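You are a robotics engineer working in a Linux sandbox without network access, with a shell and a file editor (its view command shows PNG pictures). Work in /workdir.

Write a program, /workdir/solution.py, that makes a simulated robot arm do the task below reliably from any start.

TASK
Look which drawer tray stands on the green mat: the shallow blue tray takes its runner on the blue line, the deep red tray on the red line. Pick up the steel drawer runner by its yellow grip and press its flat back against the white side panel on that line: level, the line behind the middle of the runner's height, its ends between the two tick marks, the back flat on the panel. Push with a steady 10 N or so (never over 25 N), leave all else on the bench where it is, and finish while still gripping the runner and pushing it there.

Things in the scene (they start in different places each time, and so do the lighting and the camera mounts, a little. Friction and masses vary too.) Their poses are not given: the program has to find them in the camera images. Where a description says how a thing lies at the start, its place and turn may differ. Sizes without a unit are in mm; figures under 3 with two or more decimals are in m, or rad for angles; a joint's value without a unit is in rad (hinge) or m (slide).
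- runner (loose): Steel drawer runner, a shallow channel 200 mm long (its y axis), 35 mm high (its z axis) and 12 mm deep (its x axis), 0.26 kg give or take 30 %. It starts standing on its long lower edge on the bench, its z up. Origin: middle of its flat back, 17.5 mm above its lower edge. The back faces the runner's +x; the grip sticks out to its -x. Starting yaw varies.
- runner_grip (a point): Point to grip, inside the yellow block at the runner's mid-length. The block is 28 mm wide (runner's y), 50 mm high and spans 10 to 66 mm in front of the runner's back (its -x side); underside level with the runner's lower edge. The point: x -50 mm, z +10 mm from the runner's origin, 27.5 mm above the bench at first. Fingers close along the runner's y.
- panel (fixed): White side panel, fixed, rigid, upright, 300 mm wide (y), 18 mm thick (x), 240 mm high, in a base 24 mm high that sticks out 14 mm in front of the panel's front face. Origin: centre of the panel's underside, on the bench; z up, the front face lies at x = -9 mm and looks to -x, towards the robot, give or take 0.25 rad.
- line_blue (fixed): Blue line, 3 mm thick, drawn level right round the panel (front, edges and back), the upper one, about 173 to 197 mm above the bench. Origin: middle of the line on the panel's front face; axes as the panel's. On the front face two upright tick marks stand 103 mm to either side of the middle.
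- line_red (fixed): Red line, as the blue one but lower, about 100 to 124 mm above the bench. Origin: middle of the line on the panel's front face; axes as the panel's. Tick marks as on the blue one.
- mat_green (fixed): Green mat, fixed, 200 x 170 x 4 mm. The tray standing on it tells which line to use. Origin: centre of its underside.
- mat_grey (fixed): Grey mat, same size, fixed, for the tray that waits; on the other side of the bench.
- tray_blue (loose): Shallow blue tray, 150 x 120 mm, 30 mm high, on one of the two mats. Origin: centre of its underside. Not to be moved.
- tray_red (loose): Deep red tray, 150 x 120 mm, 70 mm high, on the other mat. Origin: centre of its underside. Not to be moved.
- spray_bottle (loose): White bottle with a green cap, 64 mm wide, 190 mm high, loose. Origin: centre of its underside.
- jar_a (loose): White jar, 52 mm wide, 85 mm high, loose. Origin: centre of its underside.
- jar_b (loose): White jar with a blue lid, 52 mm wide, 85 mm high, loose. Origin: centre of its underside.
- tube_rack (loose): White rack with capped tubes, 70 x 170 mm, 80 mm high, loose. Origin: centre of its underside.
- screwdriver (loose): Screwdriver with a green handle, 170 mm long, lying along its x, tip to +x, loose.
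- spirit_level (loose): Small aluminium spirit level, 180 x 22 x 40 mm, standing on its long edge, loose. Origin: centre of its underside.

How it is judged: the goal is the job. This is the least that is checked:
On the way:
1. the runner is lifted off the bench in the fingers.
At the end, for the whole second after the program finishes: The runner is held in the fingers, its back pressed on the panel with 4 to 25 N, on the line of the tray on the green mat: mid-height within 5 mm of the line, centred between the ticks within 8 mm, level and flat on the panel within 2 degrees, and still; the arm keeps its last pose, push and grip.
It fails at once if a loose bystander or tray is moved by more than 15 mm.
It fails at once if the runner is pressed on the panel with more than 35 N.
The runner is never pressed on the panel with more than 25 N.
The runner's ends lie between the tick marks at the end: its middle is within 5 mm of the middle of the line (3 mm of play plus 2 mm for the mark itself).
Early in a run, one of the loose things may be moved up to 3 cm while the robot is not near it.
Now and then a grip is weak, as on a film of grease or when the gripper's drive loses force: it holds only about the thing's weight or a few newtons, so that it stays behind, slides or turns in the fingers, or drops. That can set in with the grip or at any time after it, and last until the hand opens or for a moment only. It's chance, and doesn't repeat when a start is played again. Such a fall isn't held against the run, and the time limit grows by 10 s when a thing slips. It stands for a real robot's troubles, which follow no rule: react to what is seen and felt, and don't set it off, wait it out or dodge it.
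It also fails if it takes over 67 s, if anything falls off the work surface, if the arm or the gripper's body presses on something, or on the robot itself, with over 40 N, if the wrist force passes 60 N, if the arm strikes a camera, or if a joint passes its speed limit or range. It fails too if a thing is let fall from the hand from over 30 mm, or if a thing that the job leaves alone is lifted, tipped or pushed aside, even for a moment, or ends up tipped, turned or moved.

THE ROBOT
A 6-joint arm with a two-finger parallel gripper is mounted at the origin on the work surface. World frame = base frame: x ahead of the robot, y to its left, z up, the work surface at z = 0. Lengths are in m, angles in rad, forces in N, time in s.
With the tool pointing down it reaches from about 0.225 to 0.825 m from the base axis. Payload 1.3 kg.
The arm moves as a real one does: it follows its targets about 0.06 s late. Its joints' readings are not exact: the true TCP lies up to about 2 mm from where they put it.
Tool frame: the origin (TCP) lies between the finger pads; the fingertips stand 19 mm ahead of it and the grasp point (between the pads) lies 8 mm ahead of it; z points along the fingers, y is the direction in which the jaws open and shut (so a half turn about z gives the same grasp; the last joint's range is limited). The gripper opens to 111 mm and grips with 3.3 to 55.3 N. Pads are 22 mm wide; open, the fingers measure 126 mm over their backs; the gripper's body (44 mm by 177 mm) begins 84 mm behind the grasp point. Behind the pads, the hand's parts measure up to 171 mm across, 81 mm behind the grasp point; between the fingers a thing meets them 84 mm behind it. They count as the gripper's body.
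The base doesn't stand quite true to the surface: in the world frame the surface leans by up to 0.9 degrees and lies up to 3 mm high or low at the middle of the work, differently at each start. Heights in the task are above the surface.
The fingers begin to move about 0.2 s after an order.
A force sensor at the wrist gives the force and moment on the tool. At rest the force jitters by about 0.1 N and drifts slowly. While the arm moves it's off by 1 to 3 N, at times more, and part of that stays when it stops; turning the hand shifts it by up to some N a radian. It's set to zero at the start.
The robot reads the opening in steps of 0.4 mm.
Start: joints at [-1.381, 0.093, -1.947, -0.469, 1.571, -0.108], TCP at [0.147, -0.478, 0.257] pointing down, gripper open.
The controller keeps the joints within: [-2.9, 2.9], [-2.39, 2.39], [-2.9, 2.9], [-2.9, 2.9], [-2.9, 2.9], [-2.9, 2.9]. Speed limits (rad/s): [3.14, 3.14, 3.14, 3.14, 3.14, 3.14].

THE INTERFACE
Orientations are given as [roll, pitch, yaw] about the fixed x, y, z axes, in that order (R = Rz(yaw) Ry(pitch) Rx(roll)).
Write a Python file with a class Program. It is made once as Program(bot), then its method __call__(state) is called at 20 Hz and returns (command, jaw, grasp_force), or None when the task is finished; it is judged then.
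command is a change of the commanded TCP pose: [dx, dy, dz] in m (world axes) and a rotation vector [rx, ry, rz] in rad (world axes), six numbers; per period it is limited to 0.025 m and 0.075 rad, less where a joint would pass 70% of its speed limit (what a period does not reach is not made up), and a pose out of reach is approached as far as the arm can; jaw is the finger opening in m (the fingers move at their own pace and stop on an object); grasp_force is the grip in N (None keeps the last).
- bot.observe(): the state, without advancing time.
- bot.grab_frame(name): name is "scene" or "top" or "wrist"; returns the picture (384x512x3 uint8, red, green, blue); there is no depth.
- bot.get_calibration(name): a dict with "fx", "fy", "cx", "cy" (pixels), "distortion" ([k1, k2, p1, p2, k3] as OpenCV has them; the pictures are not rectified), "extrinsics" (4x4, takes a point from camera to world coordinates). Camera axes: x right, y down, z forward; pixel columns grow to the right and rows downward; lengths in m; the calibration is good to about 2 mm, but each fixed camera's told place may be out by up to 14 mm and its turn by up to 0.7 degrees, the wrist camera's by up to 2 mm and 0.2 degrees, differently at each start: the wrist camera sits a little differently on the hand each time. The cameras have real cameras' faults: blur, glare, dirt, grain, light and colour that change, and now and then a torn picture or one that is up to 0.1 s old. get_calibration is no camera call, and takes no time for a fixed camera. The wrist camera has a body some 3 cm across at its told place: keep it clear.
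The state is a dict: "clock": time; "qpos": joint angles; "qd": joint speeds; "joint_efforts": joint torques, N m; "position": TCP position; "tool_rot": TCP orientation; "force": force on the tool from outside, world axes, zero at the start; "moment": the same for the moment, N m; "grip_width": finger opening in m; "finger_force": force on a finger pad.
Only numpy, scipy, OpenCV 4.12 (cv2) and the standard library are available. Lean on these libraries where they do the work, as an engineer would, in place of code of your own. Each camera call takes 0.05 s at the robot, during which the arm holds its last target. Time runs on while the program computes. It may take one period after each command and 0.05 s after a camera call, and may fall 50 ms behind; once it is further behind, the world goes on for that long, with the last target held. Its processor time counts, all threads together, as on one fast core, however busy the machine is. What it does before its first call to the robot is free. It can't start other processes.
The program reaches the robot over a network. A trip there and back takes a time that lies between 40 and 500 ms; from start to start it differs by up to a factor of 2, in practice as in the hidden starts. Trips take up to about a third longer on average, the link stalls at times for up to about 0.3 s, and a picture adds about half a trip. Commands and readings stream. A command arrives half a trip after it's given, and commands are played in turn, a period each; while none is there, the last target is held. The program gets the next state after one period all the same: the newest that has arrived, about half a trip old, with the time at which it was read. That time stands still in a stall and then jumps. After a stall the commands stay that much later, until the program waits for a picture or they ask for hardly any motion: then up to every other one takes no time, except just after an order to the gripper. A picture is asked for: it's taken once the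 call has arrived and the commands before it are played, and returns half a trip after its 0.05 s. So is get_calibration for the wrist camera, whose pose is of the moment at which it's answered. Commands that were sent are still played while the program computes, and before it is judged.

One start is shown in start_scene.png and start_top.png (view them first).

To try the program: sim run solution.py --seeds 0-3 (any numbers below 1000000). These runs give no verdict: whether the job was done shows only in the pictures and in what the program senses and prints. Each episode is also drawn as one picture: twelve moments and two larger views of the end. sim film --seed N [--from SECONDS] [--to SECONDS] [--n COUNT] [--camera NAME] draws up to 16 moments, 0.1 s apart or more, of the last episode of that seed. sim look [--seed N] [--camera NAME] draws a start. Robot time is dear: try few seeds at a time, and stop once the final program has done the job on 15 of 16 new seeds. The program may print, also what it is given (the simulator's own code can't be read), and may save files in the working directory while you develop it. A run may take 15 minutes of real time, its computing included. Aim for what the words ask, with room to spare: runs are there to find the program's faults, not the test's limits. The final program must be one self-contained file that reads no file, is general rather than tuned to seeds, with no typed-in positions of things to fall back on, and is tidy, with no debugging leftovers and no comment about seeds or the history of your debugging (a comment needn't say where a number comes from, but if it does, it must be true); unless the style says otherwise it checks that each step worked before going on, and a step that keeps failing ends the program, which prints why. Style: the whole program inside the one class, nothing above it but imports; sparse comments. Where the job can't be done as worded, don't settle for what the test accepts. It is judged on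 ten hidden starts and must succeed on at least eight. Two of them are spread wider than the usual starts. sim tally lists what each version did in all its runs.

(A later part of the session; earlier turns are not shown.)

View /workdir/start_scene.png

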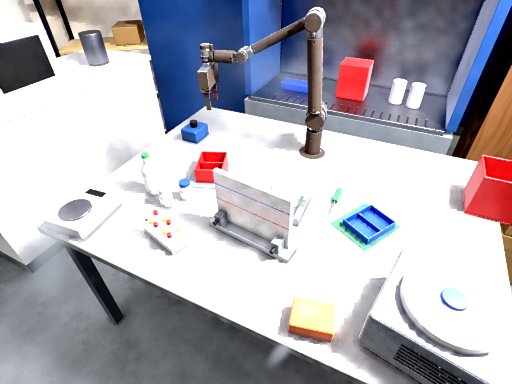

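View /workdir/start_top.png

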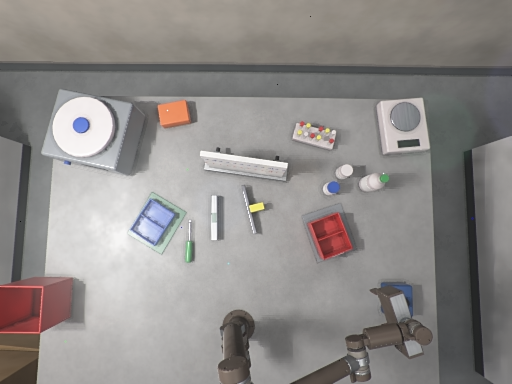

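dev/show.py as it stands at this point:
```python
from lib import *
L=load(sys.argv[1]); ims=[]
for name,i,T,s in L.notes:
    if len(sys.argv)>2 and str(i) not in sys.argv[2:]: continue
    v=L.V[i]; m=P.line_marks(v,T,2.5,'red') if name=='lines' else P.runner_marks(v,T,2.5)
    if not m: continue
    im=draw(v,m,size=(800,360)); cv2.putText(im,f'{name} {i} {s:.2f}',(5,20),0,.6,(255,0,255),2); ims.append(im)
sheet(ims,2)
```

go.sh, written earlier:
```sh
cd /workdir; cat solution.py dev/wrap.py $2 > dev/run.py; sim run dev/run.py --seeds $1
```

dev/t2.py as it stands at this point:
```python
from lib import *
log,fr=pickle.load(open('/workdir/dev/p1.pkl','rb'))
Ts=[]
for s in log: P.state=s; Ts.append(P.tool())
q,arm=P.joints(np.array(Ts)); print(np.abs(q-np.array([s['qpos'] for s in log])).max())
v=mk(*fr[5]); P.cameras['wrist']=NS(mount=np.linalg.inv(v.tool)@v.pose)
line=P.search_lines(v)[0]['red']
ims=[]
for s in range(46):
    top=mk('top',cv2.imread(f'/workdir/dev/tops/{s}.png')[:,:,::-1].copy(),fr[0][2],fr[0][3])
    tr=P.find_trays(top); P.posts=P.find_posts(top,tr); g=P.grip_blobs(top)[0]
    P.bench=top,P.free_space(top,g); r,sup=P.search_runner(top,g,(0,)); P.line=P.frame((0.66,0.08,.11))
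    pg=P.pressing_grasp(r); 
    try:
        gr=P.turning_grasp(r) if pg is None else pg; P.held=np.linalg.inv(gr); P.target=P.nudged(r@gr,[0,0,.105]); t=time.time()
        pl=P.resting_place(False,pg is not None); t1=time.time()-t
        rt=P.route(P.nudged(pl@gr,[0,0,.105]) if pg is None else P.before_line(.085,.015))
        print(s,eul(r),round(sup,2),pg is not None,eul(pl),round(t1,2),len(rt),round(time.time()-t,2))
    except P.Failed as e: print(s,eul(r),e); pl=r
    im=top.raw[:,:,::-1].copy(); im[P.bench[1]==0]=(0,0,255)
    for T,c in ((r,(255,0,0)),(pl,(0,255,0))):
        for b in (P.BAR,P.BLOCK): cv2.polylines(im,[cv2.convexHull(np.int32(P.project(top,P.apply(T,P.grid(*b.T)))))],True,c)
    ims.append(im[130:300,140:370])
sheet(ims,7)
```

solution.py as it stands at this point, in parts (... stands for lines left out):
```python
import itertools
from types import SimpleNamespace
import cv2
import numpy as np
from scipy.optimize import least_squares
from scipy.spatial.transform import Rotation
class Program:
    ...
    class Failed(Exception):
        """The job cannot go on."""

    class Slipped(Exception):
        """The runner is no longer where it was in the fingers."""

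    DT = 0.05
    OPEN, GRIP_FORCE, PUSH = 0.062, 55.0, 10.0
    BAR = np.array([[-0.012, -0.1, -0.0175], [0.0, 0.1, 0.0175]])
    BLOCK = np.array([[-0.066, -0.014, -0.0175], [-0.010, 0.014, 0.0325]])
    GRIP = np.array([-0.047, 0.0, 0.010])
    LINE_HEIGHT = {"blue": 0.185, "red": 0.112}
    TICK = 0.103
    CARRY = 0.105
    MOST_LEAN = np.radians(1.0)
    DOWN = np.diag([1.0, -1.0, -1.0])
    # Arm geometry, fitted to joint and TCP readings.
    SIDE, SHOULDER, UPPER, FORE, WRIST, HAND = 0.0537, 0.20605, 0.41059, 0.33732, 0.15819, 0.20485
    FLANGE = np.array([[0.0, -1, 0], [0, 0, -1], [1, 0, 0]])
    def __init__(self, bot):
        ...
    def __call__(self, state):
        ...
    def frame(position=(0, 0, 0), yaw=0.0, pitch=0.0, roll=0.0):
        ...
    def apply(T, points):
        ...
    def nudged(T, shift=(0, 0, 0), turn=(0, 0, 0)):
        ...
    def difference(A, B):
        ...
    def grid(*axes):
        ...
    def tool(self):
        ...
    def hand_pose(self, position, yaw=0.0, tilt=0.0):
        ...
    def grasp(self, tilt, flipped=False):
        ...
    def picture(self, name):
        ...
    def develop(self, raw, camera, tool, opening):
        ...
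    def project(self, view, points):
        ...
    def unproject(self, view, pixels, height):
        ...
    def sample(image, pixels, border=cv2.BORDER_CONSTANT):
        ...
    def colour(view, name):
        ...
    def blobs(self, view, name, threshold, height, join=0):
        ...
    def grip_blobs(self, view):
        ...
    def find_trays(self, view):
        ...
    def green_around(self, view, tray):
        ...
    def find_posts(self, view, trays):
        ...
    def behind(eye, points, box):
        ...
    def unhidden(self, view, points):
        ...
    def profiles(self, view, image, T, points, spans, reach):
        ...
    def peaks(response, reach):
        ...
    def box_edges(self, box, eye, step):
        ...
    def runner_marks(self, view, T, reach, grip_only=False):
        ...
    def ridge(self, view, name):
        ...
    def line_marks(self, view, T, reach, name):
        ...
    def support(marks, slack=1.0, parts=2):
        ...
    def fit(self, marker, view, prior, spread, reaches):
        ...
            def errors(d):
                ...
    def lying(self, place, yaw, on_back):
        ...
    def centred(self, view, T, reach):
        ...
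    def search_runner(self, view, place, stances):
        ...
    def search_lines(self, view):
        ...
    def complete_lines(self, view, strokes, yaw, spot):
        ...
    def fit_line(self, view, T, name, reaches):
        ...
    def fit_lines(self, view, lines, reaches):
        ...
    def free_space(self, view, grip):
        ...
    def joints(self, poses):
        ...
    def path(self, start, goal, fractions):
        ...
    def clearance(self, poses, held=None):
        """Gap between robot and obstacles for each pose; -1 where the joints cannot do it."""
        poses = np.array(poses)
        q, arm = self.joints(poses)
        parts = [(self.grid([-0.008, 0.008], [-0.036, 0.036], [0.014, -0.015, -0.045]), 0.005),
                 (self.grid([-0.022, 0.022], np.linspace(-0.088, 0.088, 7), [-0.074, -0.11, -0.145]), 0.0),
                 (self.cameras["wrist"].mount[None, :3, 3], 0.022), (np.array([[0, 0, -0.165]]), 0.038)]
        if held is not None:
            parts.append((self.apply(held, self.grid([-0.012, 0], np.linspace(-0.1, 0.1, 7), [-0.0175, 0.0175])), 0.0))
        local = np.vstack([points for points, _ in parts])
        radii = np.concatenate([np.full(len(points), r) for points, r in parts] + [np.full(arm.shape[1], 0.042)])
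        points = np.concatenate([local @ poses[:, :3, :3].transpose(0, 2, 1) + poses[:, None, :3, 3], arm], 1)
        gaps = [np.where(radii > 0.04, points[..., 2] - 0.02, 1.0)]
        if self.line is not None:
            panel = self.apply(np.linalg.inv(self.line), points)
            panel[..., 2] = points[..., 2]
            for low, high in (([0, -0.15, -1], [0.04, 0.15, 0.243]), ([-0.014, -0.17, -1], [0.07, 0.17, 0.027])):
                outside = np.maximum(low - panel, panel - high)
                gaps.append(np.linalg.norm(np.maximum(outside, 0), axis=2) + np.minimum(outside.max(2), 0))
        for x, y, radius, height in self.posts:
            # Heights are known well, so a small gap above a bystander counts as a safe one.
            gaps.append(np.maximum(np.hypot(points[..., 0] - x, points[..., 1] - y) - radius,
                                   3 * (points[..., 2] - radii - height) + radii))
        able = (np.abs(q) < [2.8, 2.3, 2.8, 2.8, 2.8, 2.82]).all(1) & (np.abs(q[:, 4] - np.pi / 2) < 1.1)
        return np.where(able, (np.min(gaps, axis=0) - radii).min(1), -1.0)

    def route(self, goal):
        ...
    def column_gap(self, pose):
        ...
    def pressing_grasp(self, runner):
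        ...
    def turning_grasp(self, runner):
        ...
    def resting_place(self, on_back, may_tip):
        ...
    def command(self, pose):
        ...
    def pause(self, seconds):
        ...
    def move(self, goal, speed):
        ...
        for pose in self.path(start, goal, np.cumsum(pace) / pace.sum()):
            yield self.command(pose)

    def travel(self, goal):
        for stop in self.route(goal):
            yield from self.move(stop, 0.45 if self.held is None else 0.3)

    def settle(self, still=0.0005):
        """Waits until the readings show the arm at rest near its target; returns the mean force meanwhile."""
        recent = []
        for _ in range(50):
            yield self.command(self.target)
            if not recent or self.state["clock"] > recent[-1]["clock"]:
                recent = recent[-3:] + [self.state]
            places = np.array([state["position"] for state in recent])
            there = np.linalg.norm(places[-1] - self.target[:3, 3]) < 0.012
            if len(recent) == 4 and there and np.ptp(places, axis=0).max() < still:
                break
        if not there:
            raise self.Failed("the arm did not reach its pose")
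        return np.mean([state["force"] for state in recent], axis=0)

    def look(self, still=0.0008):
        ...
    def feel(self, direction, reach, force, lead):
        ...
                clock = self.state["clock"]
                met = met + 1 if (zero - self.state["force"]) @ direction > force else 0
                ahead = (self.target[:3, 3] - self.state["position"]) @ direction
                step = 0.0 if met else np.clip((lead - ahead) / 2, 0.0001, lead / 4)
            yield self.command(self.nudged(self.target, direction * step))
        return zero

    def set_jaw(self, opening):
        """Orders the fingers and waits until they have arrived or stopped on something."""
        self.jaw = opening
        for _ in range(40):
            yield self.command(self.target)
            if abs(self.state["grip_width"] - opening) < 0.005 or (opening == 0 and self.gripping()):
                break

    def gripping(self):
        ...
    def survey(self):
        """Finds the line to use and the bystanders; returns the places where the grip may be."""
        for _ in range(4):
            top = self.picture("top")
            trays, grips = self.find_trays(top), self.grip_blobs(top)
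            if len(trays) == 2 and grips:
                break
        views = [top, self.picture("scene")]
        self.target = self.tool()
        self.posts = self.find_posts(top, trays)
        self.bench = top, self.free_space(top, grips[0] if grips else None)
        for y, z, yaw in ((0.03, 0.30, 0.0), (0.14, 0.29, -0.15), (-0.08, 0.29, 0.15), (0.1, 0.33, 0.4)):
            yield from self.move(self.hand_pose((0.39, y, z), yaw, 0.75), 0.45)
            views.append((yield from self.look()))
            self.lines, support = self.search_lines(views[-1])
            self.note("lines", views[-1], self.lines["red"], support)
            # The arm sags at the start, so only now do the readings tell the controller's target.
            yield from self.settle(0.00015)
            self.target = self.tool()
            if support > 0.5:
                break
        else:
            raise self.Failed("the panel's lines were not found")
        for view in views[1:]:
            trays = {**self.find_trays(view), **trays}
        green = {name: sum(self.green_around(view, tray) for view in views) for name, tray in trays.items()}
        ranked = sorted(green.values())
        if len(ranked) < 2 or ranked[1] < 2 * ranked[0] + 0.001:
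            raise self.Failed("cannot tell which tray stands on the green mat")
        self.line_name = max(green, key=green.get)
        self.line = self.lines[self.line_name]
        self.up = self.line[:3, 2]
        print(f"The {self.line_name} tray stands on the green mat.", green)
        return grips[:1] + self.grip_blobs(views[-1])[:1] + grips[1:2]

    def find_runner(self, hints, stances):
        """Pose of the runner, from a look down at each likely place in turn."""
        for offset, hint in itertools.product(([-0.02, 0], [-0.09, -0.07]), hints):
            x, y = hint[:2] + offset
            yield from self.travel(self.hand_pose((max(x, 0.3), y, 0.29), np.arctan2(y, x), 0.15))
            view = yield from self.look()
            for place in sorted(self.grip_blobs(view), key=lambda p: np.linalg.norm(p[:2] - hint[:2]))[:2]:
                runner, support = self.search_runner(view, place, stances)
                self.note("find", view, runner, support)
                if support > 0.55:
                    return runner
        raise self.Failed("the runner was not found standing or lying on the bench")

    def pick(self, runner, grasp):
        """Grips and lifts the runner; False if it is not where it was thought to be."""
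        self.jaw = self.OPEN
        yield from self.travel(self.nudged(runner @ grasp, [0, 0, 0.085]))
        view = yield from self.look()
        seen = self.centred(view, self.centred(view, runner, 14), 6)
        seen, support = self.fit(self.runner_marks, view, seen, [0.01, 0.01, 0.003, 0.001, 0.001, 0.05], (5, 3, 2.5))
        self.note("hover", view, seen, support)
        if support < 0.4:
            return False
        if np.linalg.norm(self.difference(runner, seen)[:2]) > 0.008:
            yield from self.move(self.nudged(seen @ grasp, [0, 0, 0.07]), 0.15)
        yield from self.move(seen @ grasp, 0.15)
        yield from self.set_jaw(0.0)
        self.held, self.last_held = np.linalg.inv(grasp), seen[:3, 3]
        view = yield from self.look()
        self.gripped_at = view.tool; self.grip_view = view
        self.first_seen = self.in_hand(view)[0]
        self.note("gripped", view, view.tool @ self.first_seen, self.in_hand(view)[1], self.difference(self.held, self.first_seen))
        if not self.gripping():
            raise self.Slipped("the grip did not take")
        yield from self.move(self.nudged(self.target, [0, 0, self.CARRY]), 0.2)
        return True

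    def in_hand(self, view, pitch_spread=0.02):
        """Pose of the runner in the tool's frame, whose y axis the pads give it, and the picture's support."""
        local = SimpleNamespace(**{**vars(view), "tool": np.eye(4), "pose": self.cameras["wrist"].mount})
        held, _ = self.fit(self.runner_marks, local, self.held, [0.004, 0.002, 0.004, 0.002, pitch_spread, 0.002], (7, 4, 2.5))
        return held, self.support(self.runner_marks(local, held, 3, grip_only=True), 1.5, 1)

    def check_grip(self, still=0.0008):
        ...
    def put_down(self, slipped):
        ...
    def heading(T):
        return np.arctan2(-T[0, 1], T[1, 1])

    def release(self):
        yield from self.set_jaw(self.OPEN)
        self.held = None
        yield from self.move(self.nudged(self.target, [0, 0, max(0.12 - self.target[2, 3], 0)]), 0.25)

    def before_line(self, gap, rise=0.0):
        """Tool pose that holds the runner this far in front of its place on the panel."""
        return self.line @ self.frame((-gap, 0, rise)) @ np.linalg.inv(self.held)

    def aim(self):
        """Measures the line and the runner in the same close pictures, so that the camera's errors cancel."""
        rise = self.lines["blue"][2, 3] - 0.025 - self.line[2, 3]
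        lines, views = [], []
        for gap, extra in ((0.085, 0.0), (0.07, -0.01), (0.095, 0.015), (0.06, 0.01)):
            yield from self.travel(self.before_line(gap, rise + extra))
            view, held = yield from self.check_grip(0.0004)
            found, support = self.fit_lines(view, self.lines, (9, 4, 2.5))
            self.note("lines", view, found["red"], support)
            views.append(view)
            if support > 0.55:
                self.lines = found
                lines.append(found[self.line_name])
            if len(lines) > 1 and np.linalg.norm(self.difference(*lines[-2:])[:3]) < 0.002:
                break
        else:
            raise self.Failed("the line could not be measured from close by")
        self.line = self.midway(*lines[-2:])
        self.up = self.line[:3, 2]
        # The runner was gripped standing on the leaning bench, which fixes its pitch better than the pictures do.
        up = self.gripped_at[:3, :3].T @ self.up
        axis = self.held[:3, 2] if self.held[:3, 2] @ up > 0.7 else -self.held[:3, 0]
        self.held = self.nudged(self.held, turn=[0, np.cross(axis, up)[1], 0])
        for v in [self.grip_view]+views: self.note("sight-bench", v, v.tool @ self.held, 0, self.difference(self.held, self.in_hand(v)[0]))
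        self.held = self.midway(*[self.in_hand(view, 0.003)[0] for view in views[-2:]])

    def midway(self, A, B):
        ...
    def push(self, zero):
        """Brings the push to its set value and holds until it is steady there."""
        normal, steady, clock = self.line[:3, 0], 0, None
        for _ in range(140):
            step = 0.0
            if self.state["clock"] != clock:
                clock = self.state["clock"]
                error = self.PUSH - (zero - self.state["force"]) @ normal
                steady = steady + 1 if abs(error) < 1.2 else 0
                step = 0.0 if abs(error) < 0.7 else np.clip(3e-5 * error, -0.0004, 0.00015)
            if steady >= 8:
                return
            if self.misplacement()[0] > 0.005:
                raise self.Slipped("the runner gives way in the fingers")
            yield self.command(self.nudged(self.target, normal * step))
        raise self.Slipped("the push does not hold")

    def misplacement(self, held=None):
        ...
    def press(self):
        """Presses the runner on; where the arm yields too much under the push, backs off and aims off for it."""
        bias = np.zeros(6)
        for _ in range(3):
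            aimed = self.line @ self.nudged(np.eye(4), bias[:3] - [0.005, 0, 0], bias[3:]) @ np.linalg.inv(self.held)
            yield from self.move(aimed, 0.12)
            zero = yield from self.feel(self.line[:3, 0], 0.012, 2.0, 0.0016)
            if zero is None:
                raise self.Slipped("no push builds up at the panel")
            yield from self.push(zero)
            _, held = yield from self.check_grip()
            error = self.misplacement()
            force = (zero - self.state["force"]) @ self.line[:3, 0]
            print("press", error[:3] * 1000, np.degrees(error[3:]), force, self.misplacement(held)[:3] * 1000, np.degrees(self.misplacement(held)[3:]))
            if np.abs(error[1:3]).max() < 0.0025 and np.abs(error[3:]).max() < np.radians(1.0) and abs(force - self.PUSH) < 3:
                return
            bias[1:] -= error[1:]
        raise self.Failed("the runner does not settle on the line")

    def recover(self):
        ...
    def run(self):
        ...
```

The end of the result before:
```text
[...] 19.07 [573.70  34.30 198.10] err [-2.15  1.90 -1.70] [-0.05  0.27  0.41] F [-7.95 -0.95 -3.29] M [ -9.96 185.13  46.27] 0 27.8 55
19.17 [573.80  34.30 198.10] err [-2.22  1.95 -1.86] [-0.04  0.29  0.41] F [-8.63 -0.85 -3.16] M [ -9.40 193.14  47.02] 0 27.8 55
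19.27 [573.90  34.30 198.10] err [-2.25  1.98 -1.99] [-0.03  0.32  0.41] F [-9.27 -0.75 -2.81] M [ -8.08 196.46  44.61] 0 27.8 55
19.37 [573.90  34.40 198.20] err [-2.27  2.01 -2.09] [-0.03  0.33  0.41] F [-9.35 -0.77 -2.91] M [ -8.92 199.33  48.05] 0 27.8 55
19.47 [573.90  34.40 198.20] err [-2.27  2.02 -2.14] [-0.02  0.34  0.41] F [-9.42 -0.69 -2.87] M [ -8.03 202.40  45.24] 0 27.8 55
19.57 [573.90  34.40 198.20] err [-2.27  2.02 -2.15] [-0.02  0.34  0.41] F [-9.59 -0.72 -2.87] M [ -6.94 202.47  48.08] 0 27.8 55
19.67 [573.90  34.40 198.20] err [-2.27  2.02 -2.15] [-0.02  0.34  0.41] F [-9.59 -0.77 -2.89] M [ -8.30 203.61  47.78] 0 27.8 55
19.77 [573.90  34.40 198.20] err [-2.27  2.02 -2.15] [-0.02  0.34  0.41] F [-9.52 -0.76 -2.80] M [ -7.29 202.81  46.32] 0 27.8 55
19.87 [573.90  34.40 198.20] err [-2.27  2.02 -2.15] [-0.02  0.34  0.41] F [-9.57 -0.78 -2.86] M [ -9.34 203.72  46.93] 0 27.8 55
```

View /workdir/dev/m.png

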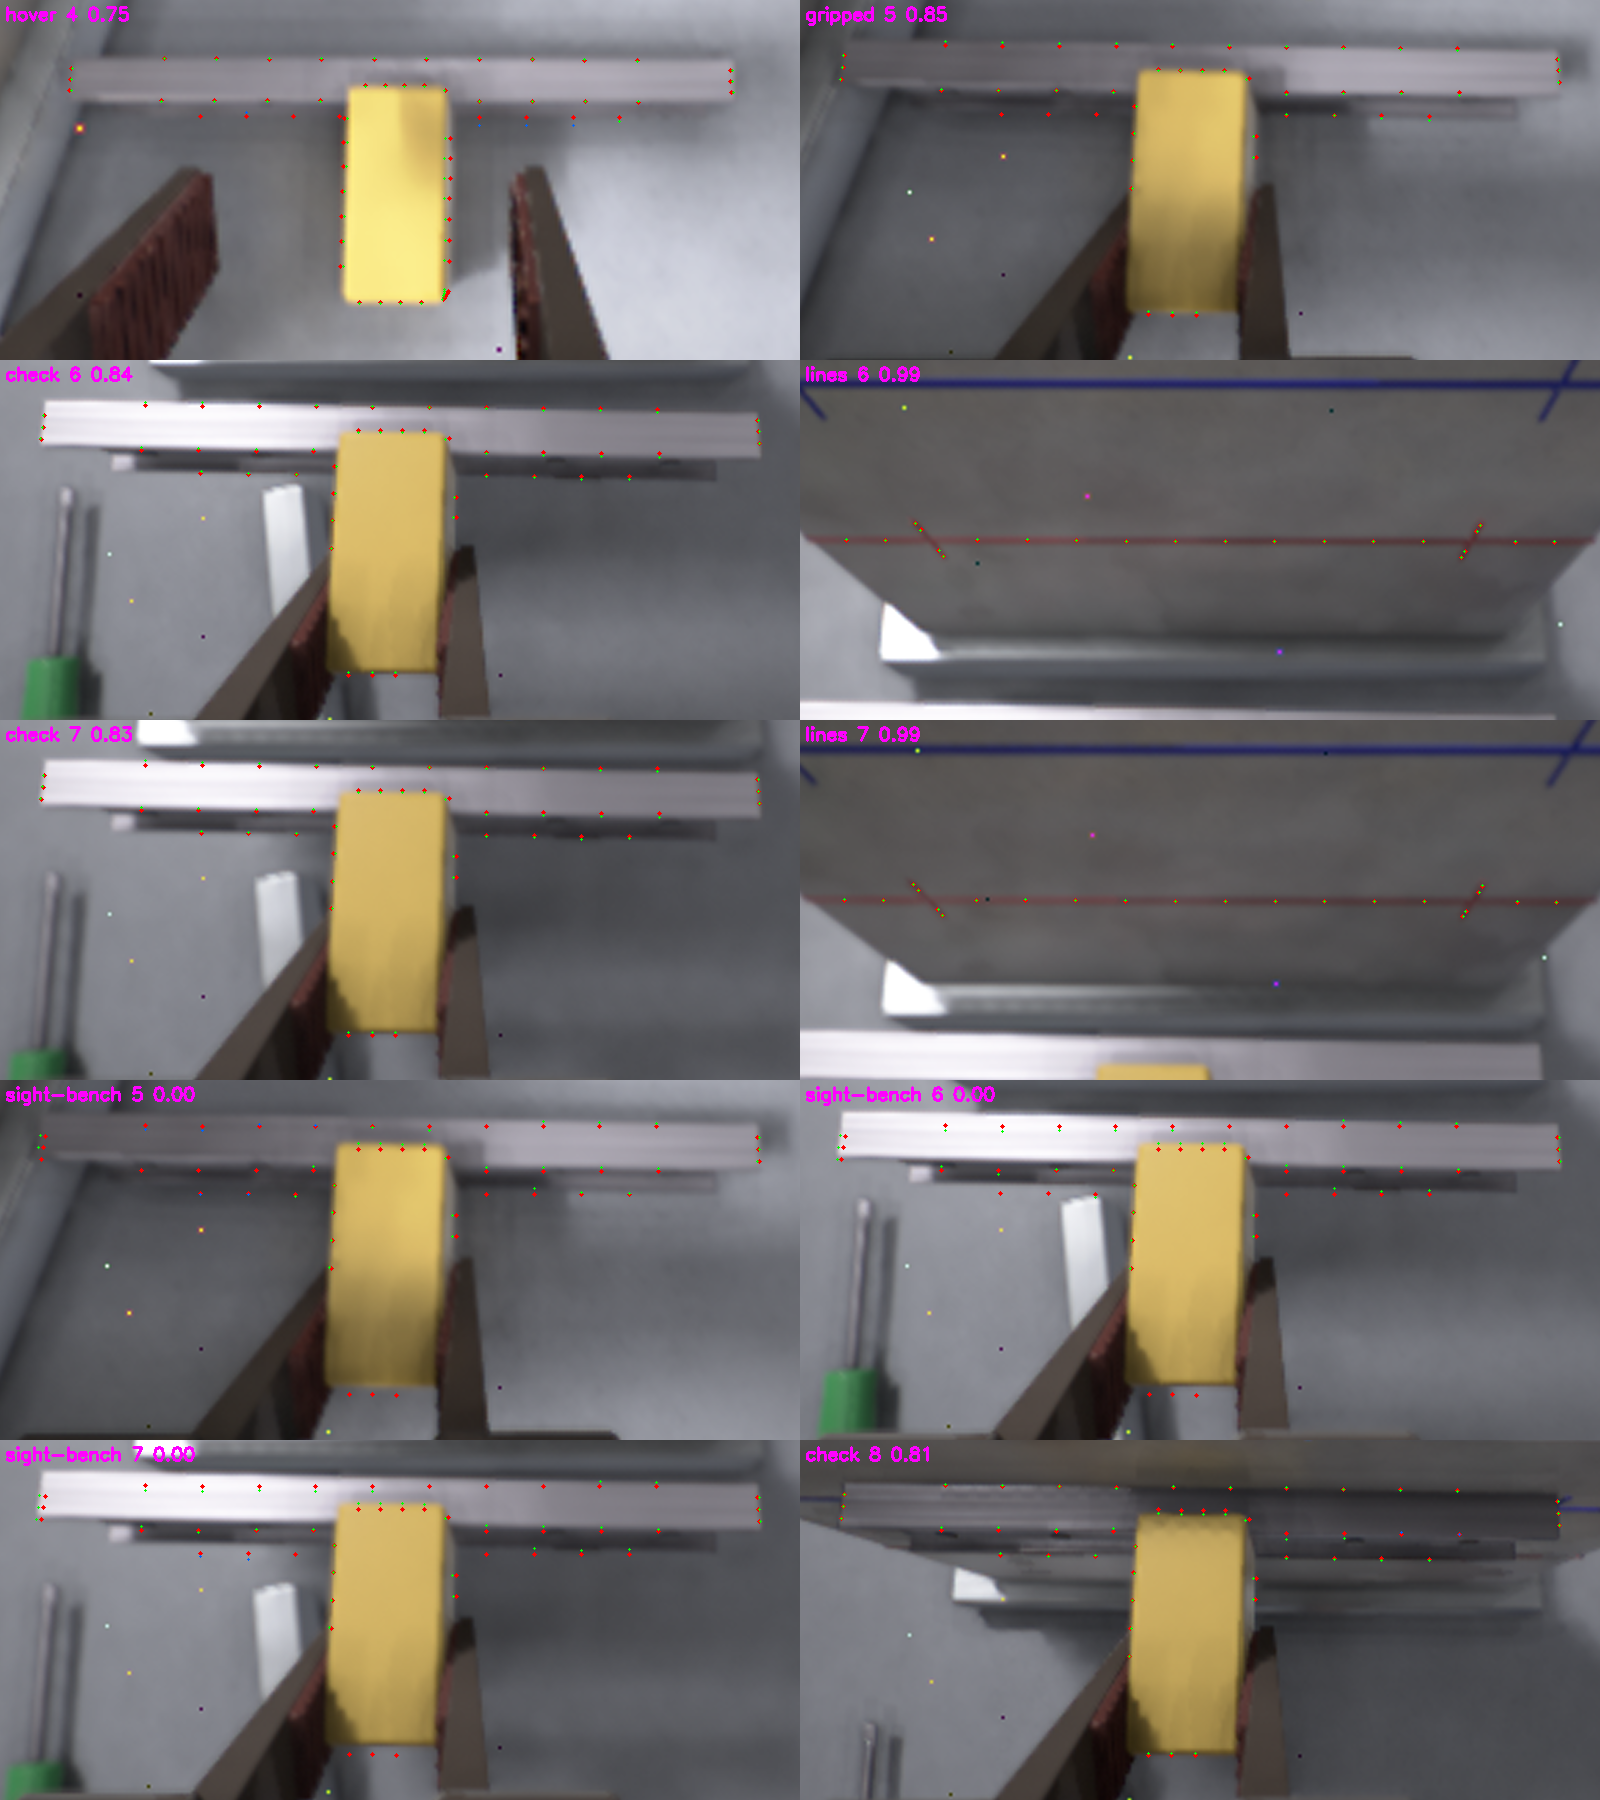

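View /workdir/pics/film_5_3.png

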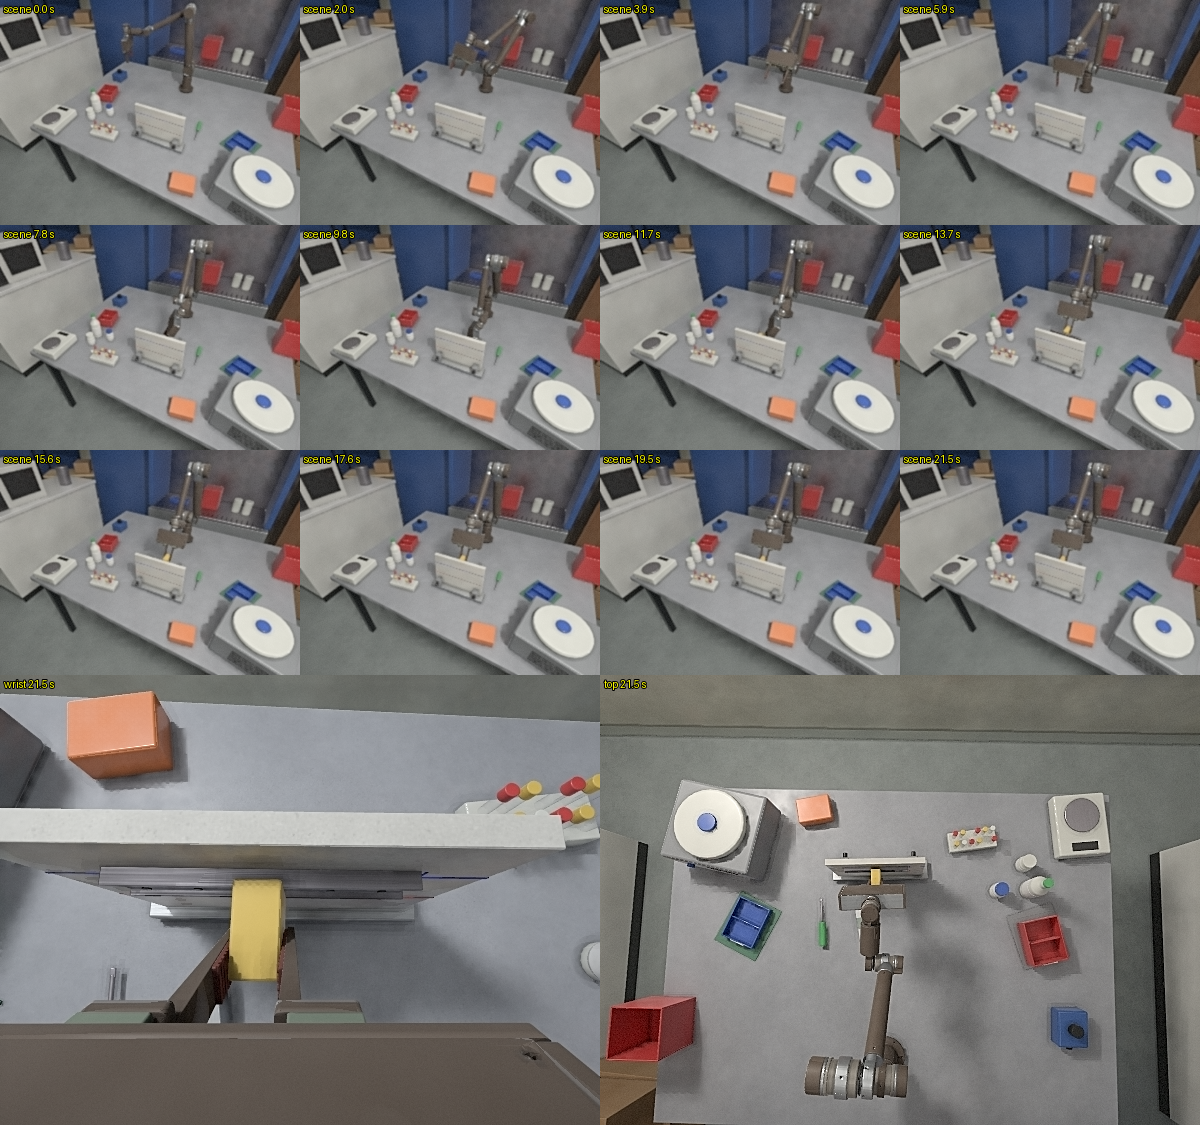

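```bash
cd /workdir; python3 - <<'E'
s=open('solution.py').read()
s=s.replace("[0.004, 0.002, 0.004, 0.002, pitch_spread, 0.002]","[0.004, 0.002, 0.004, 0.003, pitch_spread, 0.01]")
s=s.replace("self.target[:3, 3]) < 0.012","self.target[:3, 3]) < 0.025")
s=s.replace("bias = np.zeros(6)\n","bias = np.array([0, 0, 0.0018, 0, -0.005, 0])\n")
open('solution.py','w').write(s)
E
cat > dev/pitch_probe.py <<'E'
    def press(self):
        for a in (0,-1.6,-0.8,0.8,1.6):
            bias=np.array([0,0,.0018,0,np.radians(a-.3),0])
            aimed = self.line @ self.nudged(np.eye(4), bias[:3] - [0.005, 0, 0], bias[3:]) @ np.linalg.inv(self.held)
            yield from self.move(aimed, 0.12)
            yield from self.pause(0.6)
            m0=np.mean([r[0]['moment'] for r in self.log[-5:]],0)
            e0=self.misplacement()
            zero = yield from self.feel(self.line[:3, 0], 0.012, 2.0, 0.0016)
            yield from self.push(zero)
            R=self.line[:3,:3].T
            F=R@(np.mean([r[0]['force'] for r in self.log[-5:]],0)-zero); M=R@(np.mean([r[0]['moment'] for r in self.log[-5:]],0)-m0)
            e=self.misplacement()
            print(a,'before',e0[:3]*1000,np.degrees(e0[3:]),'after',e[:3]*1000,np.degrees(e[3:]),'F',F,'h',round((M[1]+F[2]*.123)/-F[0]*1000,1),'ycop',round((M[2]-F[1]*.123)/-F[0]*1000))
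            yield from self.check_grip()
E
bash dev/go.sh 1-2 dev/pitch_probe.py
```

```text
seed 1: ran (42.06 s, 1.04 s of it while the program computed)
  peaks (forces smoothed over 0.04 s; joint_speed as a share of its limit): {'wrist_N': 11.57, 'joint_speed': 0.47}
  printed:
    3.2 lines 2 [574.3  137.22 116.93   0.65   0.54  12.5 ] 1.0
    The red tray stands on the green mat. {'blue': 0.0, 'red': 0.027281835675239563}
    5.9 find 3 [ 445.45 -186.21   15.42    0.81    0.3    33.05] 0.91
    8.0 hover 4 [ 442.55 -189.61   15.27    0.82    0.3    32.75] 0.85
    10.3 gripped 5 [ 442.64 -188.05   16.69    1.11   -1.22   31.97] 0.83 [ 1.21 -1.42 -0.73 -0.04  1.5   0.77]
    13.9 check 6 [491.95 120.45 168.71   1.02  -0.4   11.89] 0.84 [-0.35  0.04  0.07  0.07 -0.56 -0.03]
    13.9 lines 6 [573.3  135.3  115.37   0.57   0.82  12.43] 0.99
    15.3 check 7 [506.9  123.3  158.3    1.03  -0.55  11.72] 0.87 [-0.19  0.12  0.35  0.05 -0.4   0.09]
    15.3 lines 7 [573.3  135.93 115.43   0.6    0.8   12.47] 0.99
    15.3 sight-bench 5 [ 442.74 -189.66   15.5     0.81    0.56   32.72] 0 [ 1.18 -1.42 -0.74 -0.03  1.72  0.77]
    15.3 sight-bench 6 [491.75 119.01 167.73   0.68   0.82  12.57] 0 [ 0.84 -1.38 -0.66  0.03  1.17  0.74]
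    15.3 sight-bench 7 [506.43 121.87 157.51   0.66   0.83  12.52] 0 [ 1.01 -1.3  -0.37  0.01  1.34  0.86]
    0 before [-4.95  0.11  1.89] [ 0.01 -0.32  0.  ] after [ 0.29  0.57 -1.27] [-0.02  0.18  0.17] F [-9.26 -0.32  1.27] h 168.2 ycop 40
    20.5 check 8 [574.44 136.76 113.65   0.73   0.14  12.4 ] 0.82 [ 0.2  -0.19  1.19  0.16 -0.82  0.17]
    -1.6 before [-4.83  0.06  1.96] [ 0.01 -1.92 -0.01] after [ 0.14  0.45 -1.79] [-0.06 -1.34  0.16] F [-9.12 -0.28  1.19] h 195.3 ycop 46
    25.7 check 9 [574.81 136.98 113.37   0.68  -1.89  12.52] 0.82 [ 0.82 -0.41  1.2   0.21 -0.29  0.03]
    -0.8 before [-4.85  0.74  1.95] [-0.01 -1.12  0.05] after [ 0.34  0.35 -1.78] [-0.07 -0.54  0.15] F [-9.08  0.1   1.3 ] h 197.4 ycop 43
    30.9 check 10 [574.48 136.81 112.51   0.98  -0.52  11.86] 0.79 [-0.03 -0.42  1.72  0.22 -0.86  0.76]
    0.8 before [-4.76  0.05  2.03] [-0.03  0.47 -0.  ] after [ 0.03  0.64 -1.39] [-0.05  1.    0.16] F [-9.22 -0.48  1.49] h 168.4 ycop 39
    35.8 check 11 [574.21 137.37 113.13   0.61   0.74  12.79] 0.79 [ 0.24 -0.75  1.6   0.23 -0.6  -0.23]
    1.6 before [-4.86  0.88  1.94] [-0.01  1.28  0.07] after [-0.23  0.03 -1.38] [-0.04  1.79  0.13] F [-9.28 -0.03  1.42] h 166.4 ycop 39
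    40.7 check 12 [574.17 136.71 112.97   0.58   1.6   12.83] 0.8 [ 0.25 -0.72  1.8   0.23 -0.66 -0.31]
    The runner is pressed on the red line.
    log 5
seed 2: ran (45.77 s, 1.06 s of it while the program computed)
  peaks (forces smoothed over 0.04 s; joint_speed as a share of its limit): {'wrist_N': 10.51, 'joint_speed': 0.52}
  printed:
    3.4 lines 2 [625.22 111.62 116.58   0.5    0.61 -12.58] 1.0
    The red tray stands on the green mat. {'red': 0.030448527773842216, 'blue': 1.967251046153251e-05}
    6.4 find 3 [551.53 -49.26  15.2    0.85  -0.35  51.46] 0.76
    8.7 hover 4 [551.54 -51.75  12.38   0.86  -0.35  51.41] 0.74
    11.0 gripped 5 [551.3  -51.39  13.26   1.01  -1.82  51.11] 0.9 [ 0.36 -0.4  -0.67  0.02  1.5   0.38]
    15.3 check 6 [542.18 130.43 156.45   0.87  -0.67 -13.01] 0.86 [-0.23  0.13 -0.65  0.07 -0.19  0.15]
    15.3 lines 6 [626.27 110.84 111.89   0.97   0.23 -12.28] 1.0
    16.6 check 7 [556.95 127.2  145.75   0.8   -0.74 -12.97] 0.86 [-0.26  0.12 -0.13  0.06 -0.13  0.13]
    16.6 lines 7 [626.43 110.86 111.85   0.99   0.13 -12.3 ] 1.0
    16.6 sight-bench 5 [551.59 -51.66  12.5    0.82  -0.8   51.45] 0 [ 0.46 -0.42 -0.64  0.02  1.3   0.38]
    16.6 sight-bench 6 [542.54 130.08 155.19   0.57   0.16 -12.56] 0 [ 0.15 -0.27 -1.33  0.09  0.92  0.53]
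    16.6 sight-bench 7 [557.13 126.88 144.97   0.51   0.16 -12.54] 0 [ 0.12 -0.28 -0.82  0.08  0.99  0.51]
    0 before [-5.1   0.41  1.85] [ 0.02 -0.31  0.05] after [ 0.3   1.66 -0.89] [0.14 0.13 0.04] F [-9.21 -1.09  1.36] h 155.7 ycop 4
    22.0 check 8 [627.14 112.36 112.24   1.51  -0.24 -12.96] 0.58 [ 0.21  0.16 -1.37  0.15 -0.34  0.89]
    -1.6 before [-4.86  0.26  2.09] [-0.02 -1.94  0.05] after [ 0.22  1.83 -1.44] [ 0.15 -1.38  0.06] F [-9.21 -1.55  1.53] h 189.7 ycop 9
    27.7 check 9 [627.12 113.16 109.39   1.47  -1.17 -12.71] 0.59 [-0.86 -0.41  0.69  0.19 -0.94  0.64]
    -0.8 before [-4.49 -0.72  1.96] [ 0.   -1.13 -0.06] after [ 0.39  1.7  -1.22] [ 0.14 -0.62  0.05] F [-9.13 -0.75  1.51] h 183.8 ycop -2
    33.3 check 10 [627.15 112.59 111.36   1.47  -0.96 -12.88] 0.6 [-0.13 -0.   -0.93  0.14 -0.38  0.79]
    0.8 before [-4.46 -0.68  2.01] [ 0.02  0.47 -0.07] after [ 0.02  1.7  -1.09] [0.15 0.96 0.03] F [-9.06 -0.92  2.24] h 176.9 ycop 2
    38.9 check 11 [626.88 112.12 112.28   1.4    0.66 -12.68] 0.58 [ 0.35  0.49 -1.58  0.16 -0.42  0.59]
    1.6 before [-4.38 -1.    1.96] [ 0.    1.27 -0.09] after [-0.26  1.63 -1.  ] [0.13 1.75 0.04] F [-9.15 -1.06  2.26] h 172.2 ycop 0
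    44.4 check 12 [627.3  112.74 111.73   1.31   0.75 -12.49] 0.56 [ 0.62 -0.26 -0.78  0.17  0.28  0.39]
    The runner is pressed on the red line.
    log 4
seed 1 drawn, picture: /workdir/pics/film_7_1.png
seed 2 drawn, picture: /workdir/pics/film_7_2.png
2 run
```

```bash
cd /workdir; python3 - <<'E'
s=open('solution.py').read()
def rep(a,b):
    global s
    assert a in s,a
    s=s.replace(a,b)
rep("bias = np.array([0, 0, 0.0018, 0, -0.005, 0])","bias = -self.YIELD")
rep("    MOST_LEAN","    # How the arm gives way under the push: shift and turn in the panel's axes, as measured.\n    YIELD = np.array([0, 0.0009, -0.0026, 0, 0.009, 0])\n    MOST_LEAN")
rep("0.062, 55.0","0.056, 55.0")
rep("[-0.047, 0.0, 0.010]","[-0.047, 0.0, 0.012]")
rep("[-0.036, 0.036]","[-0.033, 0.033]")
i=s.index("    def settle"); j=s.index("    def set_jaw")
s=s[:i]+'''    def settle(self, still, near=0.008):
        """Waits until the readings show the arm at rest near its target; returns the mean force meanwhile."""
        recent = []
        for _ in range(50):
            yield self.command(self.target)
            if not recent or self.state["clock"] > recent[-1]["clock"]:
                recent = recent[-3:] + [self.state]
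            places = np.array([state["position"] for state in recent])
            miss = np.linalg.norm(places[-1] - self.target[:3, 3])
            if len(recent) == 4 and miss < near and np.ptp(places, axis=0).max() < still:
                break
        if miss > 0.03:
            raise self.Failed("the arm did not reach its pose")
        return np.mean([state["force"] for state in recent], axis=0)

    def look(self, still=0.0008):
        yield from self.pause(0.1)
        yield from self.settle(still)
        return self.picture("wrist")

    def feel(self, direction, reach, force, lead):
        """Creeps, never far ahead of the readings, until the force lasts; returns the force's zero, or None."""
        zero = yield from self.settle(0.0003)
        start, clock, met = self.target[:3, 3], None, 0
        for _ in range(300):
            if (self.target[:3, 3] - start) @ direction > reach:
                break
            step = 0.0
            if self.state["clock"] != clock:
                clock = self.state["clock"]
                met = met + 1 if (zero - self.state["force"]) @ direction > force else 0
                ahead = (self.target[:3, 3] - self.state["position"]) @ direction
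                step = 0.0 if met else np.clip((lead - ahead) / 2, 0.0001, lead / 4)
            if met >= 4:
                return zero
            yield self.command(self.nudged(self.target, direction * step))
        return None

'''+s[j:]
rep('''            views.append((yield from self.look()))
            self.lines, support = self.search_lines(views[-1])
            self.note("lines", views[-1], self.lines["red"], support)
            # The arm sags at the start, so only now do the readings tell the controller's target.
            yield from self.settle(0.00015)
            self.target = self.tool()
''','''            yield from self.settle(0.0006, 0.03)
            views.append(self.picture("wrist"))
            self.lines, support = self.search_lines(views[-1])
            self.note("lines", views[-1], self.lines["red"], support)
            # The arm sags at the start, so only now do the readings tell the controller's target.
            yield from self.settle(0.00015, 0.03)
            self.target = self.tool()
''')
rep('''        for offset, hint in itertools.product(([-0.02, 0], [-0.09, -0.07]), hints):
            x, y = hint[:2] + offset
''','''        for offset, hint in itertools.product(([-0.02, 0, 0], [-0.08, -0.07, 0]), hints):
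            past_panel = max((hint - self.line[:3, 3]) @ self.line[:3, 0] + 0.1, 0)
            x, y, _ = hint + offset - past_panel * self.line[:3, 0]
''')
rep('''        yield from self.move(self.nudged(self.target, [0, 0, self.CARRY]), 0.2)
''','''        yield from self.move(self.nudged(self.target, [0, 0, self.CARRY]), 0.2)
        if not self.gripping():
            raise self.Slipped("the runner did not come along")
''')
rep('''        for gap, extra in ((0.085, 0.0), (0.07, -0.01), (0.095, 0.015), (0.06, 0.01)):
            yield from self.travel(self.before_line(gap, rise + extra))
''','''        for offset in ((-0.085, 0, 0), (-0.07, 0.012, -0.008), (-0.1, 0.035, 0.015), (-0.07, -0.015, 0.02), (-0.11, 0, 0.04)):
            yield from self.travel(self.holding_at(np.add(offset, [0, 0, rise])))
''')
rep('''    def before_line(self, gap, rise=0.0):
        """Tool pose that holds the runner this far in front of its place on the panel."""
        return self.line @ self.frame((-gap, 0, rise)) @ np.linalg.inv(self.held)
''','''    def holding_at(self, shift, turn=(0, 0, 0)):
        """Tool pose that holds the runner this far from its place on the line, in the panel's axes."""
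        return self.line @ self.nudged(np.eye(4), shift, turn) @ np.linalg.inv(self.held)
''')
rep('''            aimed = self.line @ self.nudged(np.eye(4), bias[:3] - [0.005, 0, 0], bias[3:]) @ np.linalg.inv(self.held)
            yield from self.move(aimed, 0.12)
''','''            yield from self.move(self.holding_at(bias[:3] - [0.005, 0, 0], bias[3:]), 0.12)
''')
rep('''        for v in [self.grip_view]+views: self.note("sight-bench", v, v.tool @ self.held, 0, self.difference(self.held, self.in_hand(v)[0]))
''','')
rep("; self.grip_view = view","")
rep("0.0 if abs(error) < 0.7","0.0 if abs(error) < 0.5")
open('solution.py','w').write(s)
E
cd dev; python3 show.py 4 3 4 5 7 8 9 10; sed -i 's/P.before_line(.085,.015)/P.holding_at((-.085,0,.05))/' t2.py; python3 t2.py | cut -c1-170
```

View /workdir/pics/film_7_2.png

```text
1.6653345369377348e-15
0 [ 552.17 -193.71   16.7     0.02    0.07  161.38] 0.88 False [ 540.  -175.    17.5    0.     0.     0. ] 0.03 1 0.03
1 [ 426.93 -187.38   17.04    0.02    0.07   33.92] 0.93 True [ 415.  -175.    17.5    0.     0.     0. ] 0.02 1 0.02
2 [548.66 -60.6   16.89  -0.03  -0.05  50.64] 0.94 True [ 465.  -150.    17.5    0.     0.     0. ] 0.03 1 0.03
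3 [522.08 -55.59  16.93   0.04  -0.01 -72.17] 0.91 True [ 440.   -275.     17.5     0.      0.    -28.65] 0.02 1 0.02
4 [594.58 -19.11  16.49   0.04  -0.09 -34.58] 0.82 True [ 465.  -125.    17.5    0.     0.     0. ] 0.05 1 0.05
5 [ 526.54 -134.81   17.09   -0.05    0.01   77.89] 0.84 True [ 340.   -200.     17.5     0.      0.     28.65] 0.02 1 0.02
6 [494.79  -1.27  17.16   0.02  -0.07  52.08] 0.9 True [440.  -75.   17.5   0.    0.    0. ] 0.03 1 0.03
7 [ 518.77 -257.98   17.09   -0.02   -0.07  -26.61] 0.87 True [ 340.  -150.    17.5    0.     0.    57.3] 0.02 1 0.03
8 [ 486.66 -213.44   16.55   -0.02   -0.09  -32.88] 0.87 True [ 465.   -175.     17.5     0.      0.    -28.65] 0.02 1 0.02
9 [530.75 -57.9   17.52   0.01  -0.04  59.95] 0.94 True [ 490.  -100.    17.5    0.     0.    57.3] 0.06 1 0.06
10 [579.06 -14.11  17.28   0.01  -0.05  32.54] 0.85 True [440.  -50.   17.5   0.    0.    0. ] 0.08 1 0.09
11 [ 549.46 -206.71   16.89    0.02   -0.06 -117.79] 0.92 True [ 540.  -225.    17.5    0.     0.   -57.3] 0.02 2 0.04
12 [ 435.44 -187.18   16.5     0.05   -0.   -174.33] 0.93 True [ 440.  -175.    17.5    0.     0.   -57.3] 0.02 1 0.02
13 [578.39 -24.98  16.58  -0.03  -0.09  43.85] 0.87 True [ 465.  -125.    17.5    0.     0.     0. ] 0.05 1 0.05
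14 [534.35 -58.9   16.76  -0.04  -0.06  81.78] 0.93 True [ 490.  -100.    17.5    0.     0.    57.3] 0.02 2 0.03
15 [ 612.66 -112.23   16.6     0.05   -0.03  -89.1 ] the runner lies where the hand cannot get at it
16 [ 446.73  -60.17   16.93   -0.      0.04 -161.93] 0.91 True [440.  -75.   17.5   0.    0.    0. ] 0.02 1 0.02
17 [439.84 -20.19  17.57   0.01  -0.07 101.96] 0.93 True [ 515.   -250.     17.5     0.      0.     28.65] 0.02 1 0.02
18 [541.96 -13.41  17.05   0.04  -0.05  64.88] 0.91 True [ 490.  -100.    17.5    0.     0.    57.3] 0.02 1 0.02
19 [471.33 -42.28  16.95   0.02   0.02 -86.47] 0.9 True [ 340.  -100.    17.5    0.     0.    57.3] 0.02 1 0.03
20 [ 501.18 -222.86   16.63   -0.06    0.07   73.61] 0.85 True [ 340.   -200.     17.5     0.      0.     28.65] 0.03 1 0.03
21 [ 437.4  -121.57   16.73   -0.      0.06   62.48] 0.93 True [ 340.  -275.    17.5    0.     0.   -57.3] 0.03 1 0.04
22 [ 479.76 -163.49   17.33    0.03   -0.02 -116.05] 0.98 True [ 340.  -275.    17.5    0.     0.    57.3] 0.02 1 0.02
23 [ 475.86 -105.58   16.58   -0.02    0.06  102.84] 0.9 True [ 465.  -125.    17.5    0.     0.    57.3] 0.02 1 0.02
24 [ 574.9  -267.64   16.41    0.06   -0.06 -109.16] 0.82 True [ 415.  -150.    17.5    0.     0.   -57.3] 0.02 2 0.04
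25 [530.6  -28.94  16.7   -0.04   0.05 164.62] 0.87 False [ 540.   -100.     17.5     0.      0.     28.65] 0.03 2 0.04
26 [ 596.15 -147.29   16.63   -0.07    0.04   68.69] 0.87 True [ 490.  -150.    17.5    0.     0.     0. ] 0.07 1 0.08
27 [ 552.12   -7.72   16.49   -0.02    0.08 -166.28] 0.88 False [ 415.  -125.    17.5    0.     0.     0. ] 0.03 1 0.04
28 [490.97 -72.52  17.03  -0.02  -0.04  65.11] 0.94 True [ 490.  -100.    17.5    0.     0.    57.3] 0.02 1 0.03
29 [ 490.12 -177.17   17.23    0.01    0.07  146.46] 0.9 False [ 490.  -175.    17.5    0.     0.     0. ] 0.03 1 0.03
30 [ 453.79  -88.72   17.01    0.      0.03 -139.35] 0.97 True [ 415.  -125.    17.5    0.     0.    57.3] 0.02 1 0.02
31 [467.88 -93.28  16.8   -0.01  -0.    48.61] 0.94 True [ 415.  -125.    17.5    0.     0.    57.3] 0.02 1 0.02
32 [525.37  14.04  16.89  -0.05   0.02 138.05] 0.91 False [ 390.   -100.     17.5     0.      0.     28.65] 0.03 1 0.04
33 [ 469.67 -249.57   16.86   -0.06   -0.06    0.43] 0.93 True [ 490.  -175.    17.5    0.     0.     0. ] 0.02 1 0.02
34 [ 504.73 -246.03   16.33    0.06   -0.08 -119.65] 0.83 True [340.  -50.   17.5   0.    0.   57.3] 0.02 2 0.03
35 [ 580.37 -193.32   16.86    0.02    0.07  132.93] 0.89 False [ 540.  -125.    17.5    0.     0.    57.3] 0.03 1 0.03
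36 [542.85  34.27  16.83  -0.06  -0.05  98.24] 0.93 False [490.    25.    17.5    0.     0.    85.94] 0.03 1 0.03
37 [ 525.24 -202.32   17.71    0.01   -0.04 -110.95] 0.9 True [ 340.   -250.     17.5     0.      0.     28.65] 0.02 2 0.03
38 [ 638.56 -145.47   16.35   -0.06   -0.09   28.39] 0.85 True [ 390.   -100.     17.5     0.      0.     28.65] 0.02 1 0.03
39 [ 482.67 -165.47   16.64   -0.01    0.08  109.08] 0.83 True [ 365.  -250.    17.5    0.     0.    57.3] 0.02 1 0.03
40 [ 491.18 -217.64   16.64    0.02   -0.07  -87.29] 0.85 True [ 390.  -125.    17.5    0.     0.   -57.3] 0.02 1 0.02
41 [580.01 -37.75  16.79  -0.05   0.07 152.18] the runner lies where the hand cannot get at it
42 [542.31 -36.    17.06   0.05  -0.05 -49.53] 0.9 True [ 440.   -225.     17.5     0.      0.    -28.65] 0.02 1 0.02
43 [ 472.35 -249.52   16.66   -0.01   -0.05  -46.82] 0.88 True [ 415.   -150.     17.5     0.      0.    -28.65] 0.02 1 0.02
44 [ 527.04 -146.01   16.56    0.05    0.   -123.98] 0.89 True [ 340.   -225.     17.5     0.      0.     28.65] 0.02 2 0.03
45 [ 570.   -210.4    17.32    0.06    0.07  103.19] 0.88 True [ 515.  -200.    17.5    0.     0.     0. ] 0.03 2 0.03
```

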